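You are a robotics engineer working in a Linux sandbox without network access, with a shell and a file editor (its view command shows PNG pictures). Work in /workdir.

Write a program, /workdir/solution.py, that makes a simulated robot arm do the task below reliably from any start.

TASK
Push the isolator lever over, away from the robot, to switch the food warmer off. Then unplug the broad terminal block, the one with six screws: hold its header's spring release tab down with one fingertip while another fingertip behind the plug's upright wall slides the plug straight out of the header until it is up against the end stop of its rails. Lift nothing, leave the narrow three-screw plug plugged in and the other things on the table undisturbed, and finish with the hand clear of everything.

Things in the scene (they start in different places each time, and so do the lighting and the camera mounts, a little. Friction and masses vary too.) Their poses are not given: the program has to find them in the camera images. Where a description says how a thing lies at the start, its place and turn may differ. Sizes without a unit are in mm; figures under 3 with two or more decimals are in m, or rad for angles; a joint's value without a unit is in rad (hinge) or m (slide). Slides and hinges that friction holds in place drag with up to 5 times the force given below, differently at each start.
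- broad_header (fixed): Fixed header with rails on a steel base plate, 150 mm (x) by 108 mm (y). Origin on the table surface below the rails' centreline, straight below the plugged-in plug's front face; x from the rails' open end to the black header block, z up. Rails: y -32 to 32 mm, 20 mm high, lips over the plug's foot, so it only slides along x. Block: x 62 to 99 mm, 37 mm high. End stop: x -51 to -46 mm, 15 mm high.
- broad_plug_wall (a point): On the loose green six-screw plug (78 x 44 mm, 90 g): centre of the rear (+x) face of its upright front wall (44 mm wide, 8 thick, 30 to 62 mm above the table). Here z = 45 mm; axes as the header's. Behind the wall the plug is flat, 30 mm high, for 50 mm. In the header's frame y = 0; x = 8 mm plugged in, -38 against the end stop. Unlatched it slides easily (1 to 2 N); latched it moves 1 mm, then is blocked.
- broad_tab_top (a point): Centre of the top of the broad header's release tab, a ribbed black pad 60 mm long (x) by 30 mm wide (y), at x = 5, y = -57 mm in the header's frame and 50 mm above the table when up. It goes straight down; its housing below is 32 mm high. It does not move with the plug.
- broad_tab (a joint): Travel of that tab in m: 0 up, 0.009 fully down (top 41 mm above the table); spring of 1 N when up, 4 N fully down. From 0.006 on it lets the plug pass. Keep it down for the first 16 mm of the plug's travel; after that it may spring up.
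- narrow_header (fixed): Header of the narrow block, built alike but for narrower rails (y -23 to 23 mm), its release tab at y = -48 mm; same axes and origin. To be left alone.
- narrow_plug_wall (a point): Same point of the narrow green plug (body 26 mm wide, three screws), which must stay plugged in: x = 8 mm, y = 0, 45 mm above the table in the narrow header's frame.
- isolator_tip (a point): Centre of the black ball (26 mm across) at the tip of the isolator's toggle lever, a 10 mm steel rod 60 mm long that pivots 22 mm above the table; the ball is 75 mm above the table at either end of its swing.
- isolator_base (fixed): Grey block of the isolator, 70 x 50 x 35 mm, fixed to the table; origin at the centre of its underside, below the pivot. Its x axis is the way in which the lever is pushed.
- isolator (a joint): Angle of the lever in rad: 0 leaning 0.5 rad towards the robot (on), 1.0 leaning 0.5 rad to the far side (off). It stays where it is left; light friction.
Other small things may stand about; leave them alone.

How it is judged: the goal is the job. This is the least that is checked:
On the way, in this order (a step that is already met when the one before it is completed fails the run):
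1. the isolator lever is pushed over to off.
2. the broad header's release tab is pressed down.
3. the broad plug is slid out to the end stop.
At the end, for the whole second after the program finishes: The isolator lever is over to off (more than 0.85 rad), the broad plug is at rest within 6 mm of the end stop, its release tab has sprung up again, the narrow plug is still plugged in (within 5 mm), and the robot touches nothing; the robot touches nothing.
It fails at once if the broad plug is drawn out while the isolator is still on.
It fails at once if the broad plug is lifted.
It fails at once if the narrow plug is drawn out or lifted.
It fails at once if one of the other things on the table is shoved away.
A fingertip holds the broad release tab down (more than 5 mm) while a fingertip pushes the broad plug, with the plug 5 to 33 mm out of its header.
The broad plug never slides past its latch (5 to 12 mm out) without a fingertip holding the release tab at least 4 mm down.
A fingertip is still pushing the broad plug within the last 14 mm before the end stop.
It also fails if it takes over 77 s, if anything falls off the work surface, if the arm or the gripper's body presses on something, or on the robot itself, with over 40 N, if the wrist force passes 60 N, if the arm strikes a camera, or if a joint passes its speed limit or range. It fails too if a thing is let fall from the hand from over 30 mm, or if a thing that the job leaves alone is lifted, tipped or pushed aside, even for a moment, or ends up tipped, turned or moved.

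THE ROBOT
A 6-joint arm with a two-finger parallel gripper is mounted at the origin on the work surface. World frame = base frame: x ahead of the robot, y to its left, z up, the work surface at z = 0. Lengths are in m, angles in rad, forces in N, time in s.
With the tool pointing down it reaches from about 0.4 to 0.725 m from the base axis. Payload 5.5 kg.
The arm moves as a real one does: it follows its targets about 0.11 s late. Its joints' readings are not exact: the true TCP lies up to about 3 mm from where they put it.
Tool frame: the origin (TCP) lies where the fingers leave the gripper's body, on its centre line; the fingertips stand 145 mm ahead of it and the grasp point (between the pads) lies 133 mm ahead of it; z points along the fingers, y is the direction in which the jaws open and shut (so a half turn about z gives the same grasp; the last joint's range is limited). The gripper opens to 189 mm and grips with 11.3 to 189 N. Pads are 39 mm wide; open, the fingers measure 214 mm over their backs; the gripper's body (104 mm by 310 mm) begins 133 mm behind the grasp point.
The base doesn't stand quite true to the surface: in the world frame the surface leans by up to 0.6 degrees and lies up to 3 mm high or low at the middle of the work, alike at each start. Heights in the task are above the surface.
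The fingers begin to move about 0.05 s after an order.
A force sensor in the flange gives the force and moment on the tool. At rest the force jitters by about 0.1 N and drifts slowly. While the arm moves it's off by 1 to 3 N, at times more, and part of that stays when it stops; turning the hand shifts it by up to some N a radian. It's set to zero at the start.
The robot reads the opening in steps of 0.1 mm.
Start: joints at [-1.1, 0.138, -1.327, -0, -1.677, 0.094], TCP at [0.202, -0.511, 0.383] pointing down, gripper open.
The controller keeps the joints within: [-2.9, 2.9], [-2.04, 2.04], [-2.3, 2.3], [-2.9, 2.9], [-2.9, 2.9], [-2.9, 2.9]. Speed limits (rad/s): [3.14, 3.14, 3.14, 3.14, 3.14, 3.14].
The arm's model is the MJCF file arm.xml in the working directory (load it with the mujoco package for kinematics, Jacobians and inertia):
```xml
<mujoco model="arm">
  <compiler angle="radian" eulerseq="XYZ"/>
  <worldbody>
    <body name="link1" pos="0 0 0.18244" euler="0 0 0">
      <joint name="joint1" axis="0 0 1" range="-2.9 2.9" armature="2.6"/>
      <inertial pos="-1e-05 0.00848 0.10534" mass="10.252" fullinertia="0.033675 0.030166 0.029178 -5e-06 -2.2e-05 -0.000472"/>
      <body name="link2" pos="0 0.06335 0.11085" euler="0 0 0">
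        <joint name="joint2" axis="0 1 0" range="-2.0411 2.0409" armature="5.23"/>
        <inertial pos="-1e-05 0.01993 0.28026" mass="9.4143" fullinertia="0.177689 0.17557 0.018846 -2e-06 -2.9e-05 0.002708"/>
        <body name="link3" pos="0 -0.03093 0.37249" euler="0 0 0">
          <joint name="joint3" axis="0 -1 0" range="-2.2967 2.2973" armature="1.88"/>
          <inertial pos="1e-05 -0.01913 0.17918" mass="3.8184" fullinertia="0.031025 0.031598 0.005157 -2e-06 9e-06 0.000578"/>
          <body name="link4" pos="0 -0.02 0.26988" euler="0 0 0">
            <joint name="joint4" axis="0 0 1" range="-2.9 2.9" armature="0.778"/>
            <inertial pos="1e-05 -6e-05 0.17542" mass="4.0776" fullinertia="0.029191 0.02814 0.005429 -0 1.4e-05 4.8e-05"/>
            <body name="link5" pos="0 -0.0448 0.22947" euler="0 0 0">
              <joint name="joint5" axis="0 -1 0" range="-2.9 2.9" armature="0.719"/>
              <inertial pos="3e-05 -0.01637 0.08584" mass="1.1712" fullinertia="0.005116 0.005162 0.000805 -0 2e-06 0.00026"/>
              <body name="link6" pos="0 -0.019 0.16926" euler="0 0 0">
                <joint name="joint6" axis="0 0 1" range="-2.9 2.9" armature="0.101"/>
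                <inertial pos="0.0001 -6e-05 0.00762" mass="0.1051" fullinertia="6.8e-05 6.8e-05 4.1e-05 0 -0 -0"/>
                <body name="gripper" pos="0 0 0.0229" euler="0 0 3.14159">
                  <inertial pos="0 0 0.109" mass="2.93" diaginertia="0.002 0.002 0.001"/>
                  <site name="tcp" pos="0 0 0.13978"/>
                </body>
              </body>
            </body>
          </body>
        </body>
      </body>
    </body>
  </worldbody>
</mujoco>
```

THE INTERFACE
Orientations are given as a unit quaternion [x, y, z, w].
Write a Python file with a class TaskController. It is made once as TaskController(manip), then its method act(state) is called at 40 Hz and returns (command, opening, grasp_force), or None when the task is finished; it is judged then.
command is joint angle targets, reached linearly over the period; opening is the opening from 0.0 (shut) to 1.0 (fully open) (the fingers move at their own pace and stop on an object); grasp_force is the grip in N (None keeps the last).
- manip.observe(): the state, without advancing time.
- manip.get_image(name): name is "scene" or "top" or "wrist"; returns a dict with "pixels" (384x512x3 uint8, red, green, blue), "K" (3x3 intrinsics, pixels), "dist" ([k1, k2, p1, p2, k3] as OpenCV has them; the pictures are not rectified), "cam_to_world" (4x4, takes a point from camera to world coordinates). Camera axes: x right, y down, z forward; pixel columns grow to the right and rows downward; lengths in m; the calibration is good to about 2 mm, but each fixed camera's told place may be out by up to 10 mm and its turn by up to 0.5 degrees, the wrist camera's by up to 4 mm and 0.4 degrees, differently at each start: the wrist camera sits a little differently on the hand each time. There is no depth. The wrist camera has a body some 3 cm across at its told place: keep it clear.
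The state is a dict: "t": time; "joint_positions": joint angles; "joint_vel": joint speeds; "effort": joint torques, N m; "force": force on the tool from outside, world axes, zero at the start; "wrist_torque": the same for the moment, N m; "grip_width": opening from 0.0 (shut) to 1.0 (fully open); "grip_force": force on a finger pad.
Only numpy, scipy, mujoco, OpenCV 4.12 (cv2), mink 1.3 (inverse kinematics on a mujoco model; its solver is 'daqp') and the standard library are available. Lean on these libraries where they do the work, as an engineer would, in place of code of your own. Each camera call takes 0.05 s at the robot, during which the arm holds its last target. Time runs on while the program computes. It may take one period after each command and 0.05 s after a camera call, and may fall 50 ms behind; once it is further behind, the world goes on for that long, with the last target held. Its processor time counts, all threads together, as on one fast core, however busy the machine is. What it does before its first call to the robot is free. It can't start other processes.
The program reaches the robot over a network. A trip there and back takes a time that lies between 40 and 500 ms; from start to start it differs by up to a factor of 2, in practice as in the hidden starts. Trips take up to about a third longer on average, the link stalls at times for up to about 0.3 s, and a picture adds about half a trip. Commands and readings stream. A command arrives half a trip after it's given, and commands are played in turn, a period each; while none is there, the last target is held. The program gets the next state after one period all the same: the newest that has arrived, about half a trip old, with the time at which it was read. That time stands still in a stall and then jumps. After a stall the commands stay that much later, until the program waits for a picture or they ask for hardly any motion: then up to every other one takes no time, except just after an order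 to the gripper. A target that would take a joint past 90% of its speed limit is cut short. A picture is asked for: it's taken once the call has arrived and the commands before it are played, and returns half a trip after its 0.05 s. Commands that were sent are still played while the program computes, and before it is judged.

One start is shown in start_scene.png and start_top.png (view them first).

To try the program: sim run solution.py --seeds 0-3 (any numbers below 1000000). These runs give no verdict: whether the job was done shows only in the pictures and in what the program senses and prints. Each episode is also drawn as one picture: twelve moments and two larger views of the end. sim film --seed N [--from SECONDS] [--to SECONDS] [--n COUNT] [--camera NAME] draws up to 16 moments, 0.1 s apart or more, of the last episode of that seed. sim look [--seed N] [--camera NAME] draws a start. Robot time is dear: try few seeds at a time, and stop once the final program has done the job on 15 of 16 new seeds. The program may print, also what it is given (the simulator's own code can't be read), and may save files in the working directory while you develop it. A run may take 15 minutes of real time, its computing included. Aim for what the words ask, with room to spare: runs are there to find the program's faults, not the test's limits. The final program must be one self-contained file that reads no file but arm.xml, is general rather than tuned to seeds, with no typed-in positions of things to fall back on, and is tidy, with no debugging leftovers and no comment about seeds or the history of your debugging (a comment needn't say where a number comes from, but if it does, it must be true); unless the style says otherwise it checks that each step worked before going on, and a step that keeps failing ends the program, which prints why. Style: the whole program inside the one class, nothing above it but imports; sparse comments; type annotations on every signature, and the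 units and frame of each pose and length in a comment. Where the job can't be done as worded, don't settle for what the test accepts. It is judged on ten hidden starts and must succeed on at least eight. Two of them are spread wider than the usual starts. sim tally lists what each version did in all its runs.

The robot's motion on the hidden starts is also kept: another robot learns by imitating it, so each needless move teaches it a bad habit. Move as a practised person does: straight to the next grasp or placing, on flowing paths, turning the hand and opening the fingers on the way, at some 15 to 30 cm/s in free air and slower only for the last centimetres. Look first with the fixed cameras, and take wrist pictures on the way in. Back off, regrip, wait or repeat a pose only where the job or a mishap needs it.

View /workdir/start_scene.png

View /workdir/start_top.png

```bash
cd /workdir; ls -la; cat arm.xml; sim --help; sim run --help; sim look --help; sim film --help; nproc
```

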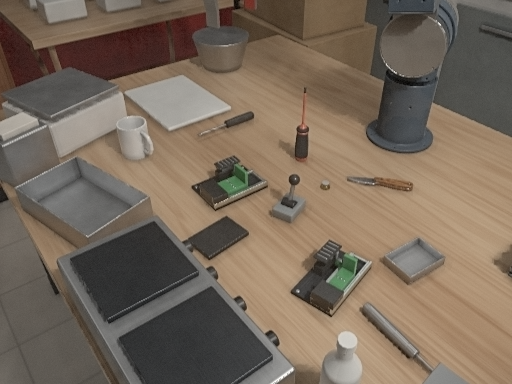

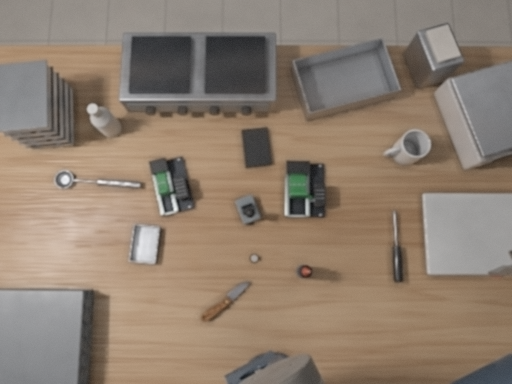

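```text
total 520
drwxr-xr-x  3 agent agent   4096 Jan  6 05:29 .
drwxr-xr-x 23 root  root    4096 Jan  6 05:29 ..
-rw-r--r--  1 agent agent   2090 Jan  1  1970 arm.xml
drwxr-xr-x  2 agent agent   4096 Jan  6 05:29 pics
-rw-r--r--  1 agent agent 279751 Jan  1  1970 start_scene.png
-rw-r--r--  1 agent agent 232777 Jan  1  1970 start_top.png
<mujoco model="arm">
  <compiler angle="radian" eulerseq="XYZ"/>
  <worldbody>
    <body name="link1" pos="0 0 0.18244" euler="0 0 0">
      <joint name="joint1" axis="0 0 1" range="-2.9 2.9" armature="2.6"/>
      <inertial pos="-1e-05 0.00848 0.10534" mass="10.252" fullinertia="0.033675 0.030166 0.029178 -5e-06 -2.2e-05 -0.000472"/>
      <body name="link2" pos="0 0.06335 0.11085" euler="0 0 0">
        <joint name="joint2" axis="0 1 0" range="-2.0411 2.0409" armature="5.23"/>
        <inertial pos="-1e-05 0.01993 0.28026" mass="9.4143" fullinertia="0.177689 0.17557 0.018846 -2e-06 -2.9e-05 0.002708"/>
        <body name="link3" pos="0 -0.03093 0.37249" euler="0 0 0">
          <joint name="joint3" axis="0 -1 0" range="-2.2967 2.2973" armature="1.88"/>
          <inertial pos="1e-05 -0.01913 0.17918" mass="3.8184" fullinertia="0.031025 0.031598 0.005157 -2e-06 9e-06 0.000578"/>
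          <body name="link4" pos="0 -0.02 0.26988" euler="0 0 0">
            <joint name="joint4" axis="0 0 1" range="-2.9 2.9" armature="0.778"/>
            <inertial pos="1e-05 -6e-05 0.17542" mass="4.0776" fullinertia="0.029191 0.02814 0.005429 -0 1.4e-05 4.8e-05"/>
            <body name="link5" pos="0 -0.0448 0.22947" euler="0 0 0">
              <joint name="joint5" axis="0 -1 0" range="-2.9 2.9" armature="0.719"/>
              <inertial pos="3e-05 -0.01637 0.08584" mass="1.1712" fullinertia="0.005116 0.005162 0.000805 -0 2e-06 0.00026"/>
              <body name="link6" pos="0 -0.019 0.16926" euler="0 0 0">
                <joint name="joint6" axis="0 0 1" range="-2.9 2.9" armature="0.101"/>
                <inertial pos="0.0001 -6e-05 0.00762" mass="0.1051" fullinertia="6.8e-05 6.8e-05 4.1e-05 0 -0 -0"/>
                <body name="gripper" pos="0 0 0.0229" euler="0 0 3.14159">
                  <inertial pos="0 0 0.109" mass="2.93" diaginertia="0.002 0.002 0.001"/>
                  <site name="tcp" pos="0 0 0.13978"/>
                </body>
              </body>
            </body>
          </body>
        </body>
      </body>
    </body>
  </worldbody>
</mujoco>usage: sim [-h] {run,look,film,tally} ...

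positional arguments:
  {run,look,film,tally}

options:
  -h, --help            show this help message and exit
usage: sim run [-h] [--seeds SEEDS] [--film] program

positional arguments:
  program

options:
  -h, --help     show this help message and exit
  --seeds SEEDS
  --film
usage: sim look [-h] [--seed SEED] [--camera CAMERA]

options:
  -h, --help       show this help message and exit
  --seed SEED
  --camera CAMERA
usage: sim film [-h] [--seed SEED] [--from START] [--to STOP] [--n N]
                [--camera CAMERA]

options:
  -h, --help       show this help message and exit
  --seed SEED
  --from START
  --to STOP
  --n N
  --camera CAMERA
4
```

```bash
cd /workdir; ls pics; mkdir -p dev; cat > dev/probe.py <<'E'
import numpy as np, pickle, time, os
class TaskController:
    def __init__(s, m):
        s.m=m
        d={n:m.get_image(n) for n in ("scene","top","wrist")}
        d['st']=m.observe()
        k=len([f for f in os.listdir('/workdir/dev') if f.startswith('p0_')])
        pickle.dump(d,open(f'/workdir/dev/p0_{k}.pkl','wb'))
        np.set_printoptions(precision=4,suppress=True)
        if k==0:
          for n in ("scene","top","wrist"): print(n,{a:b for a,b in d[n].items() if a!='pixels'})
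          print(d['st'])
    def act(s, st):
        return None
E
time sim run dev/probe.py --seeds 0-1; ls pics dev; sim look --seed 2 --camera top; sim look --seed 3
```

```text
seed 0: ran (2.28 s)
  peaks (forces smoothed over 0.04 s; joint_speed as a share of its limit): {'wrist_N': 0.06, 'joint_speed': 0.0}
seed 1: ran (2.07 s)
  peaks (forces smoothed over 0.04 s; joint_speed as a share of its limit): {'wrist_N': 0.06, 'joint_speed': 0.0}
  printed:
    scene {'K': array([[466.2773,   0.    , 264.4524],
           [  0.    , 466.2773, 192.8337],
           [  0.    ,   0.    ,   1.    ]]), 'dist': array([-0.0009,  0.    ,  0.    ,  0.    ,  0.    ]), 'cam_to_world': array([[-0.7707,  0.3955, -0.4996,  0.9986],
           [ 0.6372,  0.4855, -0.5986,  0.6386],
           [ 0.0058, -0.7797, -0.6262,  0.6811],
           [ 0.    ,  0.    ,  0.    ,  1.    ]])}
    top {'K': array([[454.0871,   0.    , 253.8602],
           [  0.    , 454.0871, 190.345 ],
           [  0.    ,   0.    ,   1.    ]]), 'dist': array([-0.0228,  0.    ,  0.    ,  0.    ,  0.    ]), 'cam_to_world': array([[-0.0413, -0.9772,  0.2083,  0.2638],
           [-0.999 ,  0.0439,  0.0075,  0.0351],
           [-0.0165, -0.2078, -0.978 ,  1.2158],
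           [ 0.    ,  0.    ,  0.    ,  1.    ]])}
    wrist {'K': array([[367.4761,   0.    , 250.8902],
           [  0.    , 367.4761, 192.0352],
           [  0.    ,   0.    ,   1.    ]]), 'dist': array([-0.0642,  0.    ,  0.    ,  0.    ,  0.    ]), 'cam_to_world': array([[-0.9302, -0.3559, -0.0901,  0.2546],
           [-0.3671,  0.9026,  0.2249, -0.5844],
           [ 0.0013,  0.2422, -0.9702,  0.4819],
           [ 0.    ,  0.    ,  0.    ,  1.    ]])}
    {'t': 0.7, 'joint_positions': array([-1.1004,  0.138 , -1.3278,  0.0001, -1.6767,  0.0936]), 'joint_vel': array([-0.0006,  0.0014,  0.0007,  0.0012, -0.0003,  0.0018]), 'effort': array([ -0.4053, -53.7302,  44.3041,  -2.6295,   0.07  ,   0.0061]), 'force': array([0.0139, 0.2241, 0.1096]), 'wrist_torque': array([-0.005 ,  0.0012, -0.0068]), 'grip_force': 0.0, 'grip_width': 1.0000848536274927}
2 run
dev:
p0_0.pkl
p0_1.pkl
probe.py

pics:
picture: /workdir/pics/look_1.png
picture: /workdir/pics/look_2.png

real	0m2.535s
user	0m0.022s
sys	0m0.004s
```

```bash
cd /workdir; ls -la pics; cat > dev/v.py <<'E'
import pickle,cv2,numpy as np
rows=[]
for k in (0,1):
    d=pickle.load(open(f'dev/p0_{k}.pkl','rb'))
    rows.append(np.hstack([d[n]['pixels'][...,::-1] for n in ('scene','top','wrist')]))
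    for n in ('scene','top','wrist'): print(d[n]['K'][[0,0,1],[0,2,2]],d[n]['dist'],d[n]['cam_to_world'][:3].round(3))
cv2.imwrite('dev/v.png',np.vstack(rows))
E
python dev/v.py
```

View /workdir/dev/v.png

View /workdir/pics/look_1.png

View /workdir/pics/look_2.png

```text
total 520
drwxr-xr-x 2 agent agent   4096 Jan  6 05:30 .
drwxr-xr-x 4 agent agent   4096 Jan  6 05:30 ..
-rw-r--r-- 1 agent agent 238547 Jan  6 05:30 look_1.png
-rw-r--r-- 1 agent agent 282539 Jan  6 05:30 look_2.png
[466.27725636 264.45236696 192.83371584] [-0.00090942  0.          0.          0.          0.        ] [[-0.771  0.396 -0.5    0.999]
 [ 0.637  0.485 -0.599  0.639]
 [ 0.006 -0.78  -0.626  0.681]]
[454.08710982 253.86018395 190.34502933] [-0.02279102  0.          0.          0.          0.        ] [[-0.041 -0.977  0.208  0.264]
 [-0.999  0.044  0.008  0.035]
 [-0.016 -0.208 -0.978  1.216]]
[367.47609128 250.89024699 192.03522052] [-0.06418984  0.          0.          0.          0.        ] [[-0.93  -0.356 -0.09   0.255]
 [-0.367  0.903  0.225 -0.584]
 [ 0.001  0.242 -0.97   0.482]]
[466.27725636 264.45236696 192.83371584] [-0.00090942  0.          0.          0.          0.        ] [[-0.786  0.386 -0.483  0.993]
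 [ 0.618  0.504 -0.603  0.661]
 [ 0.01  -0.772 -0.635  0.722]]
[454.08710982 253.86018395 190.34502933] [-0.02279102  0.          0.          0.          0.        ] [[-0.01  -0.98   0.201  0.287]
 [-1.     0.011  0.002  0.023]
 [-0.004 -0.201 -0.98   1.197]]
[367.47609128 250.89024699 192.03522052] [-0.06418984  0.          0.          0.          0.        ] [[-0.93  -0.356 -0.09   0.255]
 [-0.367  0.903  0.225 -0.584]
 [ 0.001  0.242 -0.97   0.482]]
```

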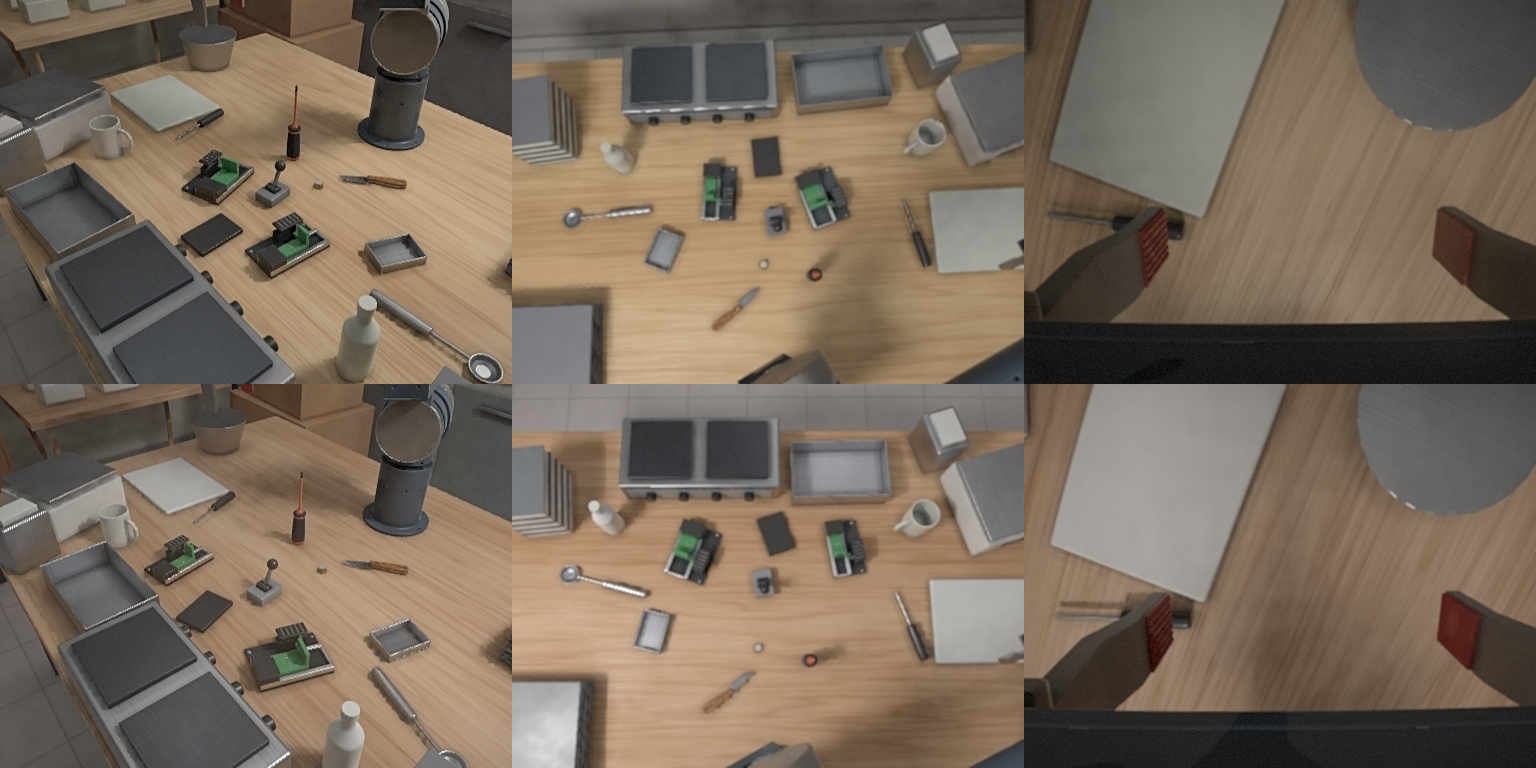

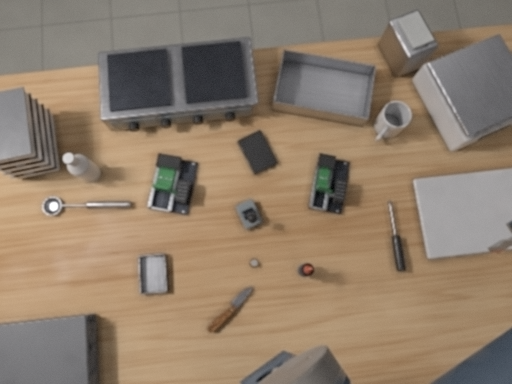

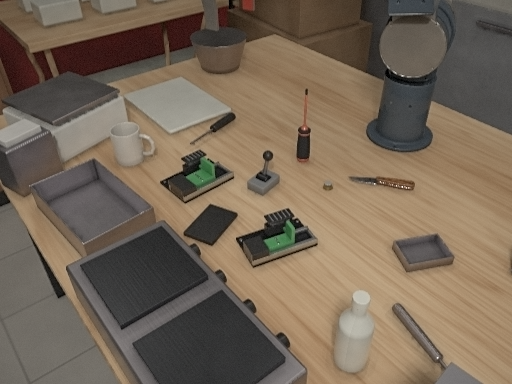

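```bash
cd /workdir; cat > dev/c.py <<'E'
import pickle,cv2,numpy as np,mujoco
np.set_printoptions(precision=4,suppress=True)
def ray(im,uv):
    n=cv2.undistortPoints(np.array([[uv]],float),im['K'],im['dist'])[0,0]
    T=im['cam_to_world'];d=T[:3,:3]@[*n,1];return T[:3,3],d/np.linalg.norm(d)
def onz(im,uv,z):
    o,d=ray(im,uv);return o+d*(z-o[2])/d[2]
def tri(rs):
    A=sum(np.eye(3)-np.outer(d,d) for o,d in rs);b=sum((np.eye(3)-np.outer(d,d))@o for o,d in rs);return np.linalg.solve(A,b)
def proj(im,P):
    T=np.linalg.inv(im['cam_to_world']);P=np.asarray(P,float).reshape(-1,3)@T[:3,:3].T+T[:3,3]
    return cv2.projectPoints(P,np.zeros(3),np.zeros(3),im['K'],im['dist'])[0][:,0]
M=mujoco.MjModel.from_xml_path('/workdir/arm.xml');D=mujoco.MjData(M)
def fk(q):
    D.qpos[:]=q;mujoco.mj_kinematics(M,D);T=np.eye(4);T[:3,:3]=D.site_xmat[0].reshape(3,3);T[:3,3]=D.site_xpos[0];return T
E
cat > dev/v.py <<'E'
from c import *
d=pickle.load(open('dev/p0_0.pkl','rb'))
s,t=d['scene'],d['top']
print('sd base',onz(s,(293,158),0),'tip',tri([ray(s,(296,86)),ray(t,(305,276))]))
print('bottle',tri([ray(s,(367,303)),ray(t,(606-512,146))]))
print('ball',tri([ray(s,(280,165)),ray(t,(778-512,226))]))
print('mug',onz(s,(108,152),0), 'stove',onz(t,(200,110),0.08))
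for uv in[(202,182),(305,196)]:print(onz(t,uv,.03))
T=fk(d['st']['joint_positions']);print(T);print(np.linalg.inv(T)@d['wrist']['cam_to_world'])
rows=[]
for k in (0,1):
    d=pickle.load(open(f'dev/p0_{k}.pkl','rb'))
    rows.append(np.hstack([cv2.resize(d['scene']['pixels'][130:310,140:360,::-1],None,fx=4,fy=4,interpolation=cv2.INTER_CUBIC),cv2.resize(d['top']['pixels'][110:290,145:365,::-1],None,fx=4,fy=4,interpolation=cv2.INTER_CUBIC)]))
cv2.imwrite('dev/v.png',np.vstack(rows))
E
python dev/v.py
```

View /workdir/dev/v.png

```text
sd base [ 0.307  -0.0763  0.    ] tip [ 0.2931 -0.0725  0.1959]
bottle [0.6221 0.4233 0.1596]
ball [0.4193 0.011  0.0748]
mug [ 0.6632 -0.4014  0.    ] stove [0.731  0.1782 0.08  ]
[0.5456 0.1824 0.03  ]
[ 0.495 -0.091  0.03 ]
[[ 0.368  -0.9298 -0.0003  0.2024]
 [-0.9298 -0.368   0.0009 -0.5113]
 [-0.0009 -0.     -1.      0.3826]
 [ 0.      0.      0.      1.    ]]
[[-0.0009 -0.9704 -0.2414  0.0871]
 [ 1.     -0.0012  0.0011 -0.0217]
 [-0.0013 -0.2414  0.9704 -0.0993]
 [ 0.      0.      0.      1.    ]]
```

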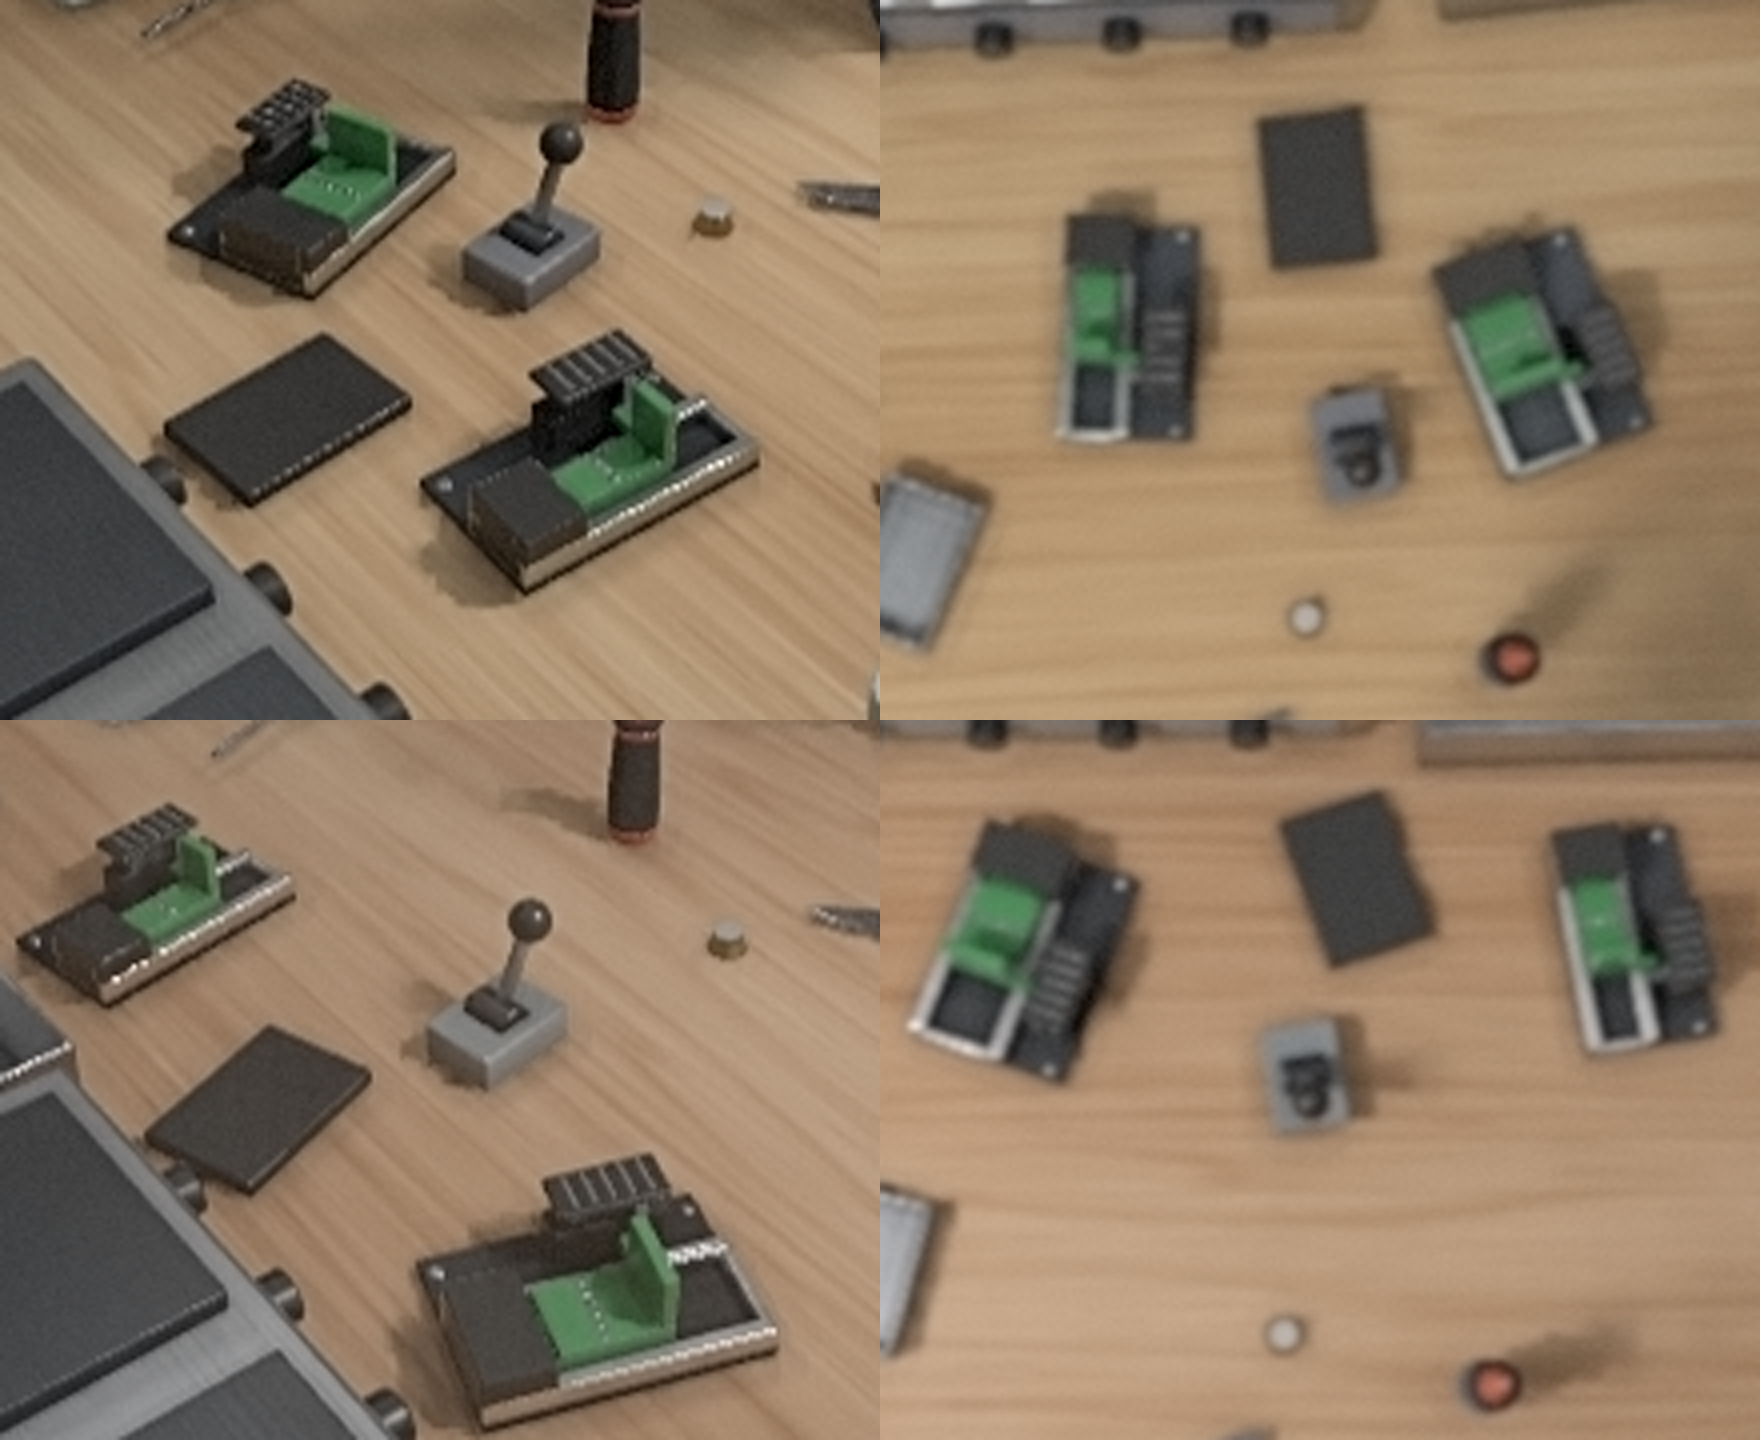

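```bash
cd /workdir; cat > dev/probe.py <<'E'
import numpy as np, pickle, time, os, mujoco, mink
from scipy.spatial.transform import Rotation as Rot
class TaskController:
    def __init__(s, m):
        s.m=m
        s.model=mujoco.MjModel.from_xml_path('arm.xml'); s.cfg=mink.Configuration(s.model)
        s.task=mink.FrameTask('tcp','site',1.0,1.0)
        s.ims=[]; s.log=[]
        s.st=m.observe(); s.q=s.st['joint_positions'].copy(); s.cfg.update(s.q)
        T=s.cfg.get_transform_frame_to_world('tcp','site').as_matrix()
        s.p=np.r_[T[:3,3]+.145*T[:3,2],np.arctan2(T[1,0],T[0,0])]; s.op=1.0
        s.g=s.run()
    def ik(s,p):
        R=Rot.from_euler('xz',[np.pi,p[3]]).as_matrix()
        s.task.set_target(mink.SE3.from_rotation_and_translation(mink.SO3.from_matrix(R),p[:3]+[0,0,.145]))
        for _ in range(3): s.cfg.integrate_inplace(mink.solve_ik(s.cfg,[s.task],1.0,'daqp',damping=1e-8),1.0)
        return s.cfg.q.copy()
    def go(s,p,T,hold=10):
        a=s.p.copy();p=np.array(p,float);n=int(T*40)
        for i in range(1,n+1+hold):
            u=min(i/n,1);s.p=a+(p-a)*(10*u**3-15*u**4+6*u**5);yield s.ik(s.p)
    def pic(s,n='wrist'):
        im=s.m.get_image(n);im['p']=s.p.copy();im['st']=s.m.observe();im['name']=n;s.ims.append(im)
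    def run(s):
        s.pic();s.op=0
        yield from s.go([.39,.01,.24,0],2.5);s.pic()
        yield from s.go([.39,.01,.13,0],1);s.pic();s.pic('scene')
        s.op=.24
        yield from s.go([.49,-.12,.16,.35],1.2);s.pic()
        yield from s.go([.49,-.12,.085,.35],1);s.pic();s.pic('scene')
        yield from s.go([.53,.16,.16,0.],2);s.pic()
        pickle.dump((s.ims,s.log),open('/workdir/dev/p1.pkl','wb'))
    def act(s, st):
        s.st=st;q=next(s.g,None)
        s.log.append((st,q))
        return None if q is None else (q,s.op,20.)
E
sed -i 's/\[.53,.16,.16,0.\],2)/[.53,.16,.18,0.],2)/; s/yield from s.go(\[.49,-.12,.085,.35\],1)/yield from s.go([.49,-.12,.11,.35],1)/' dev/probe.py
sim run dev/probe.py --seeds 0
cat > dev/v.py <<'E'
from c import *
ims,log=pickle.load(open('dev/p1.pkl','rb'))
for i,im in enumerate(ims): cv2.imwrite(f'dev/w{i}.png',cv2.resize(im['pixels'][...,::-1],None,fx=3,fy=3,interpolation=cv2.INTER_CUBIC))
P=[im['pixels'][...,::-1] for im in ims]
cv2.imwrite('dev/v.png',np.vstack([np.hstack(P[:4]),np.hstack(P[4:8])]))
for i in range(0,len(log),8):
    st,q=log[i]
    if q is not None: print(i,round(st['t'],3),fk(q)[:3,3],fk(st['joint_positions'])[:3,3],st['force'].round(1),round(st['grip_width'],3))
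E
python dev/v.py
```

View /workdir/dev/v.png

```text
seed 0: ran (12.87 s)
  peaks (forces smoothed over 0.04 s; joint_speed as a share of its limit): {'wrist_N': 3.24, 'joint_speed': 0.35}
seed 0 drawn, picture: /workdir/pics/film_3_0.png
1 run
0 0.0 [ 0.2024 -0.5112  0.3826] [ 0.2024 -0.5113  0.3826] [0. 0. 0.] 1.0
8 0.433 [ 0.2035 -0.5079  0.3826] [ 0.2024 -0.5113  0.3826] [-0.  0. -0.] 1.0
16 0.633 [ 0.2094 -0.4917  0.3827] [ 0.2024 -0.5113  0.3828] [-0.  -0.6 -0.4] 0.815
24 0.833 [ 0.2218 -0.4573  0.3829] [ 0.2049 -0.5031  0.383 ] [-1.3 -1.6  0.3] 0.499
32 1.033 [ 0.2408 -0.4044  0.3831] [ 0.2139 -0.4791  0.383 ] [-0.7 -0.8  0.6] 0.181
40 1.233 [ 0.2652 -0.3367  0.3834] [ 0.2294 -0.437   0.3835] [-1.7 -1.  -0.4] 0.005
48 1.433 [ 0.2927 -0.2604  0.3838] [ 0.2522 -0.379   0.384 ] [-1.5 -2.3 -0.4] 0.002
56 1.633 [ 0.3205 -0.1831  0.3841] [ 0.2784 -0.3071  0.3844] [-2.7 -0.7  1.2] 0.002
64 1.833 [ 0.3459 -0.1126  0.3844] [ 0.3064 -0.2296  0.3847] [-3.7 -0.1 -0.1] 0.002
72 2.033 [ 0.3664 -0.0555  0.3847] [ 0.3334 -0.1543  0.3849] [-3.   0.2  0.2] 0.002
80 2.233 [ 0.3805 -0.0163  0.3849] [ 0.3551 -0.0884  0.3844] [-4.1  0.1  1.6] 0.002
88 2.433 [0.3879 0.0042 0.385 ] [ 0.3694 -0.0384  0.3818] [-4.9 -0.4 -0.8] 0.002
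96 2.633 [0.39   0.0099 0.385 ] [ 0.3805 -0.0071  0.3819] [-5.9 -1.2 -0.5] 0.002
104 2.833 [0.39  0.01  0.385] [0.3874 0.007  0.3837] [-5.4 -1.4  0.2] 0.002
112 3.358 [0.39   0.01   0.3846] [0.3899 0.01   0.3849] [-5.8 -2.6 -0.2] 0.002
120 3.558 [0.39   0.01   0.3705] [0.39  0.01  0.385] [-5.9 -2.5 -0.1] 0.002
128 3.758 [0.39   0.01   0.3351] [0.3922 0.0104 0.3839] [-5.  -2.3  3.7] 0.002
136 3.958 [0.39   0.01   0.2967] [0.3918 0.0103 0.3583] [-6.2 -2.   0.9] 0.002
144 4.158 [0.39   0.01   0.2768] [0.3918 0.0103 0.3197] [-5.6 -3.8 -0.8] 0.002
152 4.358 [0.39  0.01  0.275] [0.3915 0.0103 0.2883] [-5.9 -2.5 -2.2] 0.002
160 4.558 [0.39  0.01  0.275] [0.3905 0.0101 0.2769] [-5.6 -2.1 -0.6] 0.002
168 5.417 [0.3949 0.0037 0.2765] [0.39  0.01  0.275] [-5.9 -2.4  0. ] 0.002
176 5.617 [ 0.4142 -0.0214  0.2823] [0.39   0.0096 0.2739] [-6.3 -0.5  1.2] 0.194
184 5.817 [ 0.4439 -0.0601  0.2912] [ 0.3986 -0.004   0.2742] [-7.2 -1.3 -0.2] 0.239
192 6.017 [ 0.472  -0.0966  0.2996] [ 0.4237 -0.035   0.2815] [-7.1 -1.8  0.3] 0.24
200 6.217 [ 0.4875 -0.1168  0.3043] [ 0.4548 -0.0738  0.2904] [-6.3 -5.7  0.6] 0.24
208 6.417 [ 0.49  -0.12   0.305] [ 0.4784 -0.1045  0.2973] [-6.6 -5.1 -0.3] 0.24
216 6.617 [ 0.49  -0.12   0.305] [ 0.4881 -0.1173  0.3012] [-6.2 -4.6 -0. ] 0.24
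224 7.142 [ 0.49  -0.12   0.303] [ 0.49   -0.1199  0.3049] [-6.8 -3.8 -0.3] 0.24
232 7.342 [ 0.49   -0.12    0.2912] [ 0.49   -0.12    0.3049] [-6.7 -3.9 -0.3] 0.24
240 7.542 [ 0.49   -0.12    0.2731] [ 0.4918 -0.1202  0.3029] [-5.4 -3.6  1.9] 0.24
248 7.742 [ 0.49   -0.12    0.2589] [ 0.491  -0.1201  0.2855] [-6.7 -3.7  0.2] 0.24
256 7.942 [ 0.49  -0.12   0.255] [ 0.4903 -0.12    0.2668] [-6.8 -3.9 -0.2] 0.24
264 8.142 [ 0.49  -0.12   0.255] [ 0.49   -0.12    0.2566] [-6.7 -4.2 -0.4] 0.24
272 9.0 [ 0.4901 -0.1194  0.2552] [ 0.49  -0.12   0.255] [-6.7 -4.2  0.3] 0.24
280 9.2 [ 0.4913 -0.1107  0.2573] [ 0.49  -0.12   0.255] [-6.6 -4.2  0.3] 0.24
288 9.4 [ 0.4947 -0.0872  0.2632] [ 0.4904 -0.1184  0.255 ] [-7.2 -5.6  0.4] 0.24
296 9.6 [ 0.5002 -0.0486  0.2728] [ 0.4919 -0.1032  0.2559] [-5.9 -6.   0.9] 0.24
304 9.8 [0.5072 0.0004 0.2851] [ 0.4938 -0.0731  0.2603] [-6.8 -4.9 -0.4] 0.24
312 10.0 [0.5146 0.0525 0.2981] [ 0.5002 -0.03    0.272 ] [-6.6 -3.3 -1.5] 0.24
320 10.2 [0.5214 0.0995 0.3099] [0.5078 0.0206 0.2864] [-6.8 -2.7 -0.7] 0.24
328 10.4 [0.5264 0.1346 0.3186] [0.5152 0.071  0.2991] [-6.5 -1.9  0.4] 0.24
336 10.6 [0.5292 0.1541 0.3235] [0.5214 0.1135 0.3097] [-5.3 -2.3  0.4] 0.24
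344 10.8 [0.53   0.1599 0.325 ] [0.5256 0.1423 0.3169] [-6.4 -2.4  0.4] 0.24
352 11.0 [0.53  0.16  0.325] [0.5285 0.1565 0.3223] [-5.4 -1.7 -0.3] 0.24
```

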